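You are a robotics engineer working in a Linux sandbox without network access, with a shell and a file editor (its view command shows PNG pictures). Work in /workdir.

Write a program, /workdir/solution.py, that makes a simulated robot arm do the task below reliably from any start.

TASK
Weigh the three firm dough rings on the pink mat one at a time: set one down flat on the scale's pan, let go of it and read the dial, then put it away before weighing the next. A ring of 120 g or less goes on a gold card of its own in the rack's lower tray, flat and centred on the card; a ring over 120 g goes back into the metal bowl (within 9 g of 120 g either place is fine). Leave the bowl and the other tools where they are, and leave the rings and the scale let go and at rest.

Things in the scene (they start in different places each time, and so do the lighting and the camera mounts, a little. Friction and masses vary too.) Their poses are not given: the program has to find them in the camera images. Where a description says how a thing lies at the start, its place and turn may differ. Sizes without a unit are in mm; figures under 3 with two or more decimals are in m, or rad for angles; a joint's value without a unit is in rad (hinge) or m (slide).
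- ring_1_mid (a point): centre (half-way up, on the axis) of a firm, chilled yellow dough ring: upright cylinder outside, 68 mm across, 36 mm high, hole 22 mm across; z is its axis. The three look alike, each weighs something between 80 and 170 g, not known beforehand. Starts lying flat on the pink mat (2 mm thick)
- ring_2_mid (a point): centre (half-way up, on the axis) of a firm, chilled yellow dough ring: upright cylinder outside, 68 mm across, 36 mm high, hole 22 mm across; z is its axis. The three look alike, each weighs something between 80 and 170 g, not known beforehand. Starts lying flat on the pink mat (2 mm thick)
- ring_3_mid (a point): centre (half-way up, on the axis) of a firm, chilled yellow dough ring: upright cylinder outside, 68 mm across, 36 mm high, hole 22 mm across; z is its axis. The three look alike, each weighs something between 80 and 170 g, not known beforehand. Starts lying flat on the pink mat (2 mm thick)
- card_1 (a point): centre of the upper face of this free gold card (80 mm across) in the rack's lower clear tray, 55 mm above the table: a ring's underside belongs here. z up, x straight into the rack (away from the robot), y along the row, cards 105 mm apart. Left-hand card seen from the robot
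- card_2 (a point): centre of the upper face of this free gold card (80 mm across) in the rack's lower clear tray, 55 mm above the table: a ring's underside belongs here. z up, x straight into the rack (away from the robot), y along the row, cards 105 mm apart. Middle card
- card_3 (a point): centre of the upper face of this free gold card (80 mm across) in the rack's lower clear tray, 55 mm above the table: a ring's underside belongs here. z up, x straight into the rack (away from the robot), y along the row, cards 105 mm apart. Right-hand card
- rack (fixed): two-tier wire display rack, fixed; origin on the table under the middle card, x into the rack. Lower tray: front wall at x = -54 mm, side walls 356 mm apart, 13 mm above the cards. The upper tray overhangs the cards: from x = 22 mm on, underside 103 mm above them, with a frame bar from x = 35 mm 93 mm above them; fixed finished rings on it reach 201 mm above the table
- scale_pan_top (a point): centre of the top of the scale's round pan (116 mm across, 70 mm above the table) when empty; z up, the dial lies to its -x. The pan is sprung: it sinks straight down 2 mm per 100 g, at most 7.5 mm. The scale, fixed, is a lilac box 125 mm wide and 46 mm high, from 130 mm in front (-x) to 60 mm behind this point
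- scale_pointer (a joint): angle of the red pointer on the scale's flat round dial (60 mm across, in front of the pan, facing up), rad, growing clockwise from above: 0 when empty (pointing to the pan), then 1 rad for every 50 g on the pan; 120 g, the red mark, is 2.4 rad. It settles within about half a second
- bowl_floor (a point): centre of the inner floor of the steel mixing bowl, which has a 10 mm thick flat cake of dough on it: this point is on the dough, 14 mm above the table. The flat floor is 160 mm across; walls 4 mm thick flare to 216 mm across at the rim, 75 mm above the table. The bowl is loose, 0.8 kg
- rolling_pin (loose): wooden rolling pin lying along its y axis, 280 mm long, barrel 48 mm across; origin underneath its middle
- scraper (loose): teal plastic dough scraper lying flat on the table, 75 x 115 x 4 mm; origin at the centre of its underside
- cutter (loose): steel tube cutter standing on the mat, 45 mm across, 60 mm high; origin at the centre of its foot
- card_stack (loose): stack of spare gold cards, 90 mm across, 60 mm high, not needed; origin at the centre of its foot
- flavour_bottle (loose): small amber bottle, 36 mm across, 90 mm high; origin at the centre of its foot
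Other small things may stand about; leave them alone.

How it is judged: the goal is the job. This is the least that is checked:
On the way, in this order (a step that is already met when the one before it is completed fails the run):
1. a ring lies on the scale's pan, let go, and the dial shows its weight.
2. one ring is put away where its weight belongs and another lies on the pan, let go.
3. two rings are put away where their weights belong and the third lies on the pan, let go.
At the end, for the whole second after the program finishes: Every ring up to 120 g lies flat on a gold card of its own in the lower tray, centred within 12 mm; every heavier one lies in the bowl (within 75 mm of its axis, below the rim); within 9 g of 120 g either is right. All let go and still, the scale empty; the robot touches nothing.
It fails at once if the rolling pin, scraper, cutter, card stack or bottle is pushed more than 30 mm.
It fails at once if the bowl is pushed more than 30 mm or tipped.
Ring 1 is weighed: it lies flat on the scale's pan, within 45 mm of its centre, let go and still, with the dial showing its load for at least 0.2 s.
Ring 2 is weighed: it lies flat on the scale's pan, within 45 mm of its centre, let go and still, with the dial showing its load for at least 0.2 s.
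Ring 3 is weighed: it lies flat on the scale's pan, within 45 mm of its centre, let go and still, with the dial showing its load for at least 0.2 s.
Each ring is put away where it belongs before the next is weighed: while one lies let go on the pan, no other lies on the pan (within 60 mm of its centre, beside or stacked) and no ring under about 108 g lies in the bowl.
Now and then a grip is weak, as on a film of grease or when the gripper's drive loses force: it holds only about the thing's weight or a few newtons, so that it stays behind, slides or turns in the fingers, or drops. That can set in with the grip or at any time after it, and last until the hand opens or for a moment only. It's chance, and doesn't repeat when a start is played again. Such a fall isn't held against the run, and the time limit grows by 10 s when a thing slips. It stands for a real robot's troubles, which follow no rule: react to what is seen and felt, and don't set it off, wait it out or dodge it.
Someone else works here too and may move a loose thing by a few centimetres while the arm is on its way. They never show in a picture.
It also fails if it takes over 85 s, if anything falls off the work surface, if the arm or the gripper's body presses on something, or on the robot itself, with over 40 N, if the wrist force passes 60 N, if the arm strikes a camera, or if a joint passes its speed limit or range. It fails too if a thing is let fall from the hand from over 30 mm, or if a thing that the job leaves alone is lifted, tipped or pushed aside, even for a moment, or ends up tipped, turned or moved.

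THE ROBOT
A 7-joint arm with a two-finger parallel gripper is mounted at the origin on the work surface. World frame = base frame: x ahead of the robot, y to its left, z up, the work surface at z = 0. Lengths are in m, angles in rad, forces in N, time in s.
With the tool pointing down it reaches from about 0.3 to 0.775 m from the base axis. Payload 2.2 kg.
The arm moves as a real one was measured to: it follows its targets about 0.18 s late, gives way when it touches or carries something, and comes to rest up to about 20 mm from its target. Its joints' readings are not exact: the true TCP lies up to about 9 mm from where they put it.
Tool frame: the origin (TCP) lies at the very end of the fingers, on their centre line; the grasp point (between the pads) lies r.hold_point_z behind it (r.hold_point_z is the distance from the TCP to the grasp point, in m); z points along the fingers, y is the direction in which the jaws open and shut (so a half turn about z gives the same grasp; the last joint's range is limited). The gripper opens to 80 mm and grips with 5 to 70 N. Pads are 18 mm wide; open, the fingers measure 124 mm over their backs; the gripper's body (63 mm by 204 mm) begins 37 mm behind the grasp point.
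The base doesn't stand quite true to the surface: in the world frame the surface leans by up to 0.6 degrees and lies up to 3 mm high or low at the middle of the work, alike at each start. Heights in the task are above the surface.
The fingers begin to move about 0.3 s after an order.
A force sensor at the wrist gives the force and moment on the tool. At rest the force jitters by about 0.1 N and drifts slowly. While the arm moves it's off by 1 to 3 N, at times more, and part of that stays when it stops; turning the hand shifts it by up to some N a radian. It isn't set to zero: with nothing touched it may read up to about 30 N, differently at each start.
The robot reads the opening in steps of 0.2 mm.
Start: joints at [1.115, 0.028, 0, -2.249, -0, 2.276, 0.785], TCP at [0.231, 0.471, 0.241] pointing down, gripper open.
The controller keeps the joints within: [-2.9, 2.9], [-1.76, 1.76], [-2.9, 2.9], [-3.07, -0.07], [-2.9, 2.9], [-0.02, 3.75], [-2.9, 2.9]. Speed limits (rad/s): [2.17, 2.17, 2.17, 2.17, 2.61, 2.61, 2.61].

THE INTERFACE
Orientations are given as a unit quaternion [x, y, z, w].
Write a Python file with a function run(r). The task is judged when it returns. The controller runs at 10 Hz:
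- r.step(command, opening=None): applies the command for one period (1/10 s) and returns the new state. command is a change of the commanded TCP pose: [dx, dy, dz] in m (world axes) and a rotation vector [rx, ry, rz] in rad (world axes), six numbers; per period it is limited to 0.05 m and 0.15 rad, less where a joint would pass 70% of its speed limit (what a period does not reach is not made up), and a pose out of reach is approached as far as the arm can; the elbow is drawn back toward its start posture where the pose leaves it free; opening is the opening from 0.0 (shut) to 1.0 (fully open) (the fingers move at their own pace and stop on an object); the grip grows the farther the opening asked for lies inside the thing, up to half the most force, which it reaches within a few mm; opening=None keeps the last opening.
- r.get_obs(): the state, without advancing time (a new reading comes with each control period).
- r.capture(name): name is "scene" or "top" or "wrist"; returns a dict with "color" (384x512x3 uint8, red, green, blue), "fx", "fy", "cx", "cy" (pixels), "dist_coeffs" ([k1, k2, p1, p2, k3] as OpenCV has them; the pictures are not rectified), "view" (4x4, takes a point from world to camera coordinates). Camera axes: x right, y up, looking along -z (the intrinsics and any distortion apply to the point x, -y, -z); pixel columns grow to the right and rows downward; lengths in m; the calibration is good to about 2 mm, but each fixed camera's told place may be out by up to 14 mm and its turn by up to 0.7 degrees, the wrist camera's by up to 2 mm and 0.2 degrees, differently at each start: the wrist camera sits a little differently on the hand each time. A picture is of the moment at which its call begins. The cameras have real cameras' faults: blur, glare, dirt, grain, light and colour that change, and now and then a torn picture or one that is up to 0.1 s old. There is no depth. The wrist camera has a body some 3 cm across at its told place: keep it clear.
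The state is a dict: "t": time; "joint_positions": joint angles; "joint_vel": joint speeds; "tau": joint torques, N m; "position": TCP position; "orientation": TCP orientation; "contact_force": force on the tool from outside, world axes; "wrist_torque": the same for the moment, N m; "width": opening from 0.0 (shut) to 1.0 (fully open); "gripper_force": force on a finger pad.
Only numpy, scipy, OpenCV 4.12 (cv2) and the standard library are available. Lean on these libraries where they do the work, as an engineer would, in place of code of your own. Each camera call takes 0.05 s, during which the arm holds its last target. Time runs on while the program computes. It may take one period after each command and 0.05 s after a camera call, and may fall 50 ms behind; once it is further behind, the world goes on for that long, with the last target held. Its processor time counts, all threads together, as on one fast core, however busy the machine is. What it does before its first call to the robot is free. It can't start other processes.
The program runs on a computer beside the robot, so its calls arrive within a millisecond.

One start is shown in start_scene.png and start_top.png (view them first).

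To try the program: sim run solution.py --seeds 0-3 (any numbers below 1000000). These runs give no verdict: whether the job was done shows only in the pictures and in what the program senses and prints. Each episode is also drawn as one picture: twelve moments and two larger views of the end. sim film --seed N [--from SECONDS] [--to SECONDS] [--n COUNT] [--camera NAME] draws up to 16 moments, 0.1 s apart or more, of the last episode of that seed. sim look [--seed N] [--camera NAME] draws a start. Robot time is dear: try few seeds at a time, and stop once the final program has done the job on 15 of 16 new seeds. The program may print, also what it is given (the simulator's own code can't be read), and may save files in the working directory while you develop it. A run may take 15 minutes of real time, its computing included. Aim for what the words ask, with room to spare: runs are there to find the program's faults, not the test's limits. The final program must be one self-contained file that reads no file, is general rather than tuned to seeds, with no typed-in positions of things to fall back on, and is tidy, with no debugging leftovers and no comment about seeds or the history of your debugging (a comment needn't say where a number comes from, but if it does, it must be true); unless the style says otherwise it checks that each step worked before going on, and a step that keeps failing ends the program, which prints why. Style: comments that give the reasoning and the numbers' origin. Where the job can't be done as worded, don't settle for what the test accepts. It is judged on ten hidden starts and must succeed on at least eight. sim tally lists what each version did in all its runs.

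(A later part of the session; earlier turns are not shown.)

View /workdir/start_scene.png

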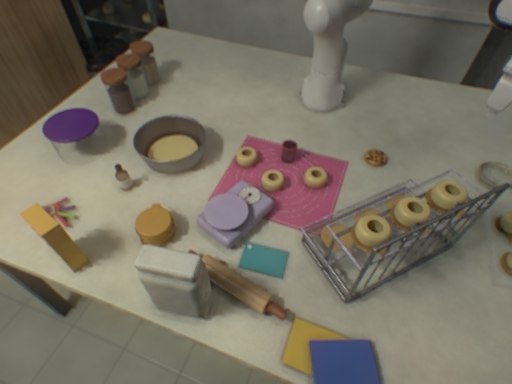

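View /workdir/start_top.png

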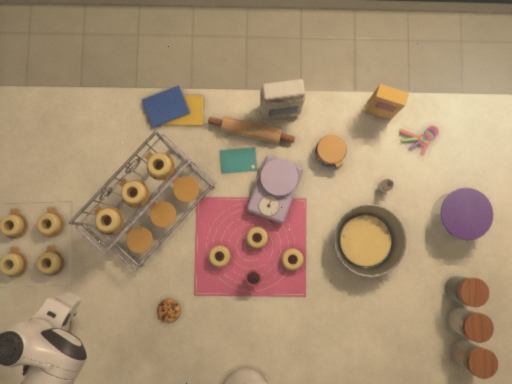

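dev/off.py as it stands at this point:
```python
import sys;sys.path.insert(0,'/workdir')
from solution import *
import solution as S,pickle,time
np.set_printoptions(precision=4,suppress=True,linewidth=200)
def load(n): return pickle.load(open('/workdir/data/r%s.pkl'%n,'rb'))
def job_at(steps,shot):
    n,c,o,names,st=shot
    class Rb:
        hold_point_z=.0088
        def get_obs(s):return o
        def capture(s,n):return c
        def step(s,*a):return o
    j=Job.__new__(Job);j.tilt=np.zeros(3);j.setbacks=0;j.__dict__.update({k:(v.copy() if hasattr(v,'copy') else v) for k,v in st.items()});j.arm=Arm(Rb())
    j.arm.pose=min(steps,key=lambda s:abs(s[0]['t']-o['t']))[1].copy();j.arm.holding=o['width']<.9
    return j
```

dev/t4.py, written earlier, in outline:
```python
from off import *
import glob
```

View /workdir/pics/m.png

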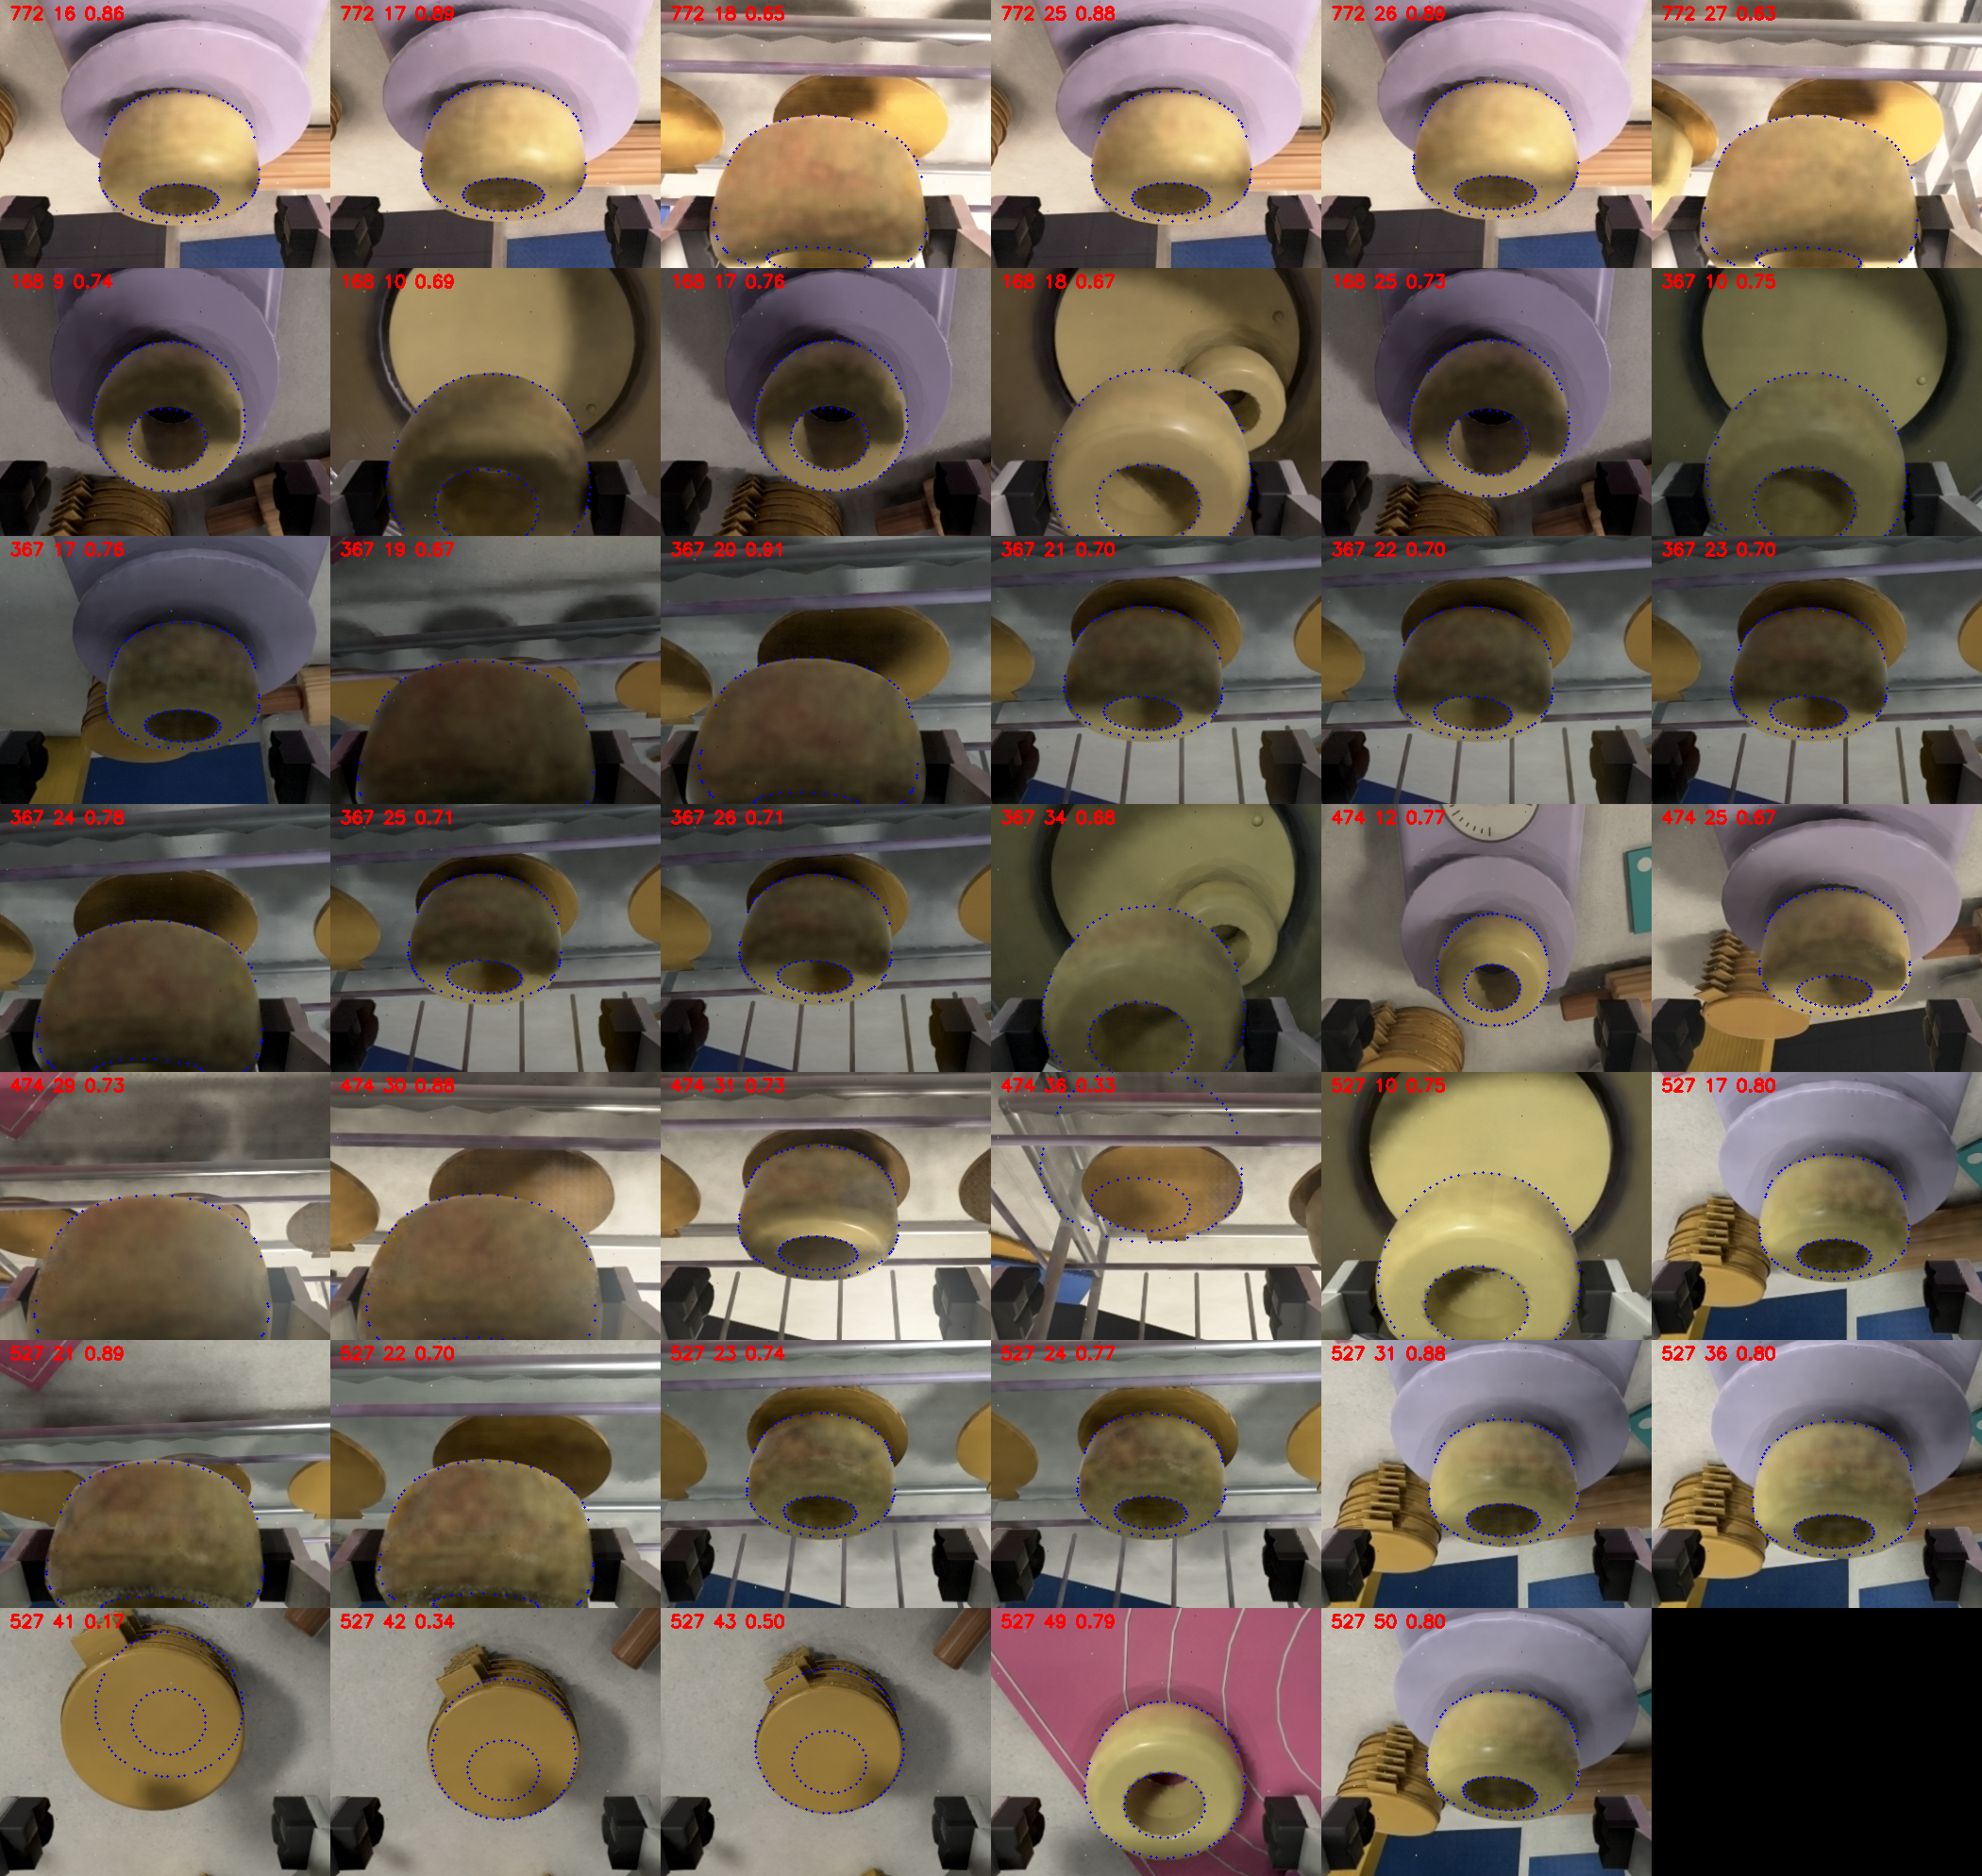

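```bash
cd /workdir/dev; cat > t5.py <<'E'
from off import *
from t4 import draw
import glob
D=[];C=[]
for f in sorted(glob.glob('../data/r*.pkl')):
    n=f[9:-4];steps,shots=load(n)
    for i,sh in enumerate(shots):
        nm=sh[3]
        if nm[2]=='sight_ring' and nm[3]!='pick_upright' and sh[2]['t']-shots[i-1][2]['t']>.3:
            j=job_at(steps,sh);p=j.arm.look();pose=track_ring(p,j.ring,.02)
            if pose is not None:D.append((p,pose,j.arm.pose[4]>.3))
        if (nm[3]=='centred_on_card' and sh[2]['t']-shots[i-1][2]['t']>.3) or (n=='229772' and i in(19,28)):C.append((n,i,steps,sh,shots[i-1]))
for et,eb in [(.011,.011),(.009,.009),(.007,.007),(.009,.011),(.011,.009),(.009,.007),(.007,.009)]:
    S.RING_SKIN=np.vstack([circle(RING_R-e*(1-np.cos(a)),72)+side*UP*(RING_H/2-e*(1-np.sin(a))) for side,e in((-1,eb),(1,et)) for a in np.linspace(0,np.pi/2,6)])
    R=[(match(p,RING,pose,(.02,.02,.005),.003),pose,l) for p,pose,l in D]
    print(et,eb,[(round(np.mean([r[0][1] for r in R if r[2]==l]),3),round(1e3*np.mean([r[0][0][2]-r[1][2] for r in R if r[2]==l]),1)) for l in(0,1)])
e=.009;S.RING_SKIN=np.vstack([circle(RING_R-e*(1-np.cos(a)),72)+side*UP*(RING_H/2-e*(1-np.sin(a))) for side in(-1,1) for a in np.linspace(0,np.pi/2,6)])
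ims=[]
for n,i,steps,sh,prev in C:
    j0=job_at(steps,prev);p0=j0.arm.look();h=j0.held_centre();yaw=j0.arm.pose[3];hr=match(p0,RING,h,(.005,.005,0),.005);p0.hide(1.1*RING_SKIN+h);c0=find_card(p0,j0.card(),j0.rack_yaw)
    j=job_at(steps,sh);p=j.arm.look();r=track_ring(p,j.ring,.02);p.hide(1.05*RING_SKIN+r);c=find_card(p,c0,j.rack_yaw)
    f=lambda a,b:(1e3*local(a,b,yaw)).round(1)
    rel=[s for s in steps if s[4][1]=='release' and s[0]['t']<sh[2]['t']][-1][0];g=rel['position']-Rotation.from_quat(rel['orientation']).apply(UP)*.0088-local(j.hang,0,-yaw)
    print(n,i,'held',f(hr[0],h),round(hr[1],2),'card0',f(c0,j0.card()),'released-card0',f(g,c0),'ring-card0',f(r,c0),'card-card0',f(c,c0),'ring-card',f(r,c))
    ims+=[draw(prev[1],p0,c0,'',CARD),draw(sh[1],p,c,'',CARD)]
ims+=[ims[0]*0]*(-len(ims)%4);cv2.imwrite('../pics/m.png',np.vstack([np.hstack(ims[i:i+4]) for i in range(0,len(ims),4)]))
E
python3 t5.py
```

View /workdir/pics/m.png

```text
0.011 0.011 [(np.float64(0.845), np.float64(0.1)), (np.float64(0.794), np.float64(0.0))]
0.009 0.009 [(np.float64(0.913), np.float64(-1.7)), (np.float64(0.877), np.float64(-0.9))]
0.007 0.007 [(np.float64(0.895), np.float64(-3.7)), (np.float64(0.903), np.float64(-2.1))]
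0.009 0.011 [(np.float64(0.912), np.float64(-1.2)), (np.float64(0.849), np.float64(-0.3))]
0.011 0.009 [(np.float64(0.81), np.float64(-0.2)), (np.float64(0.791), np.float64(-0.6))]
0.009 0.007 [(np.float64(0.882), np.float64(-2.2)), (np.float64(0.88), np.float64(-1.4))]
0.007 0.009 [(np.float64(0.905), np.float64(-3.1)), (np.float64(0.876), np.float64(-1.4))]
229772 19 held [-1.5  0.5  0. ] 0.58 card0 [1.2 9.1 0. ] released-card0 [ 4.  -0.4  0.5] ring-card0 [ 4.9 -1.2 14.6] card-card0 [-0.1  1.6  0. ] ring-card [ 5.1 -2.8 14.6]
229772 28 held [-1.1  0.1  0. ] 0.47 card0 [ 3.6 11.3  0. ] released-card0 [ 1.5 -0.9  1.3] ring-card0 [ 2.  -1.5 15.7] card-card0 [-0.8  0.9  0. ] ring-card [ 2.8 -2.4 15.7]
233367 21 held [-0.6 -2.9  0. ] 0.56 card0 [-0.2  0.2  0. ] released-card0 [ 1.3 -1.6  2.6] ring-card0 [ 4.6 -5.  17.3] card-card0 [ 0.1 -0.4  0. ] ring-card [ 4.5 -4.7 17.3]
233367 25 held [-2.6 -2.7  0. ] 0.92 card0 [-0. -0.  0.] released-card0 [ 2.7 -1.   0. ] ring-card0 [ 0.8 -4.5 16.9] card-card0 [-0.1 -0.2  0. ] ring-card [ 0.9 -4.3 16.9]
233474 31 held [ 1.2 -1.7  0. ] 0.88 card0 [0. 0. 0.] released-card0 [ 1.7 -1.1 -2.9] ring-card0 [ 0.8 -2.6 16.7] card-card0 [ 0.  -0.2  0. ] ring-card [ 0.7 -2.4 16.7]
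233527 23 held [ 1.4 -0.7  0. ] 0.71 card0 [0.1 0.  0. ] released-card0 [ 1.3 -1.2  2. ] ring-card0 [ 4.7 -2.9 17.4] card-card0 [-0.4 -0.5  0. ] ring-card [ 5.  -2.4 17.4]
```

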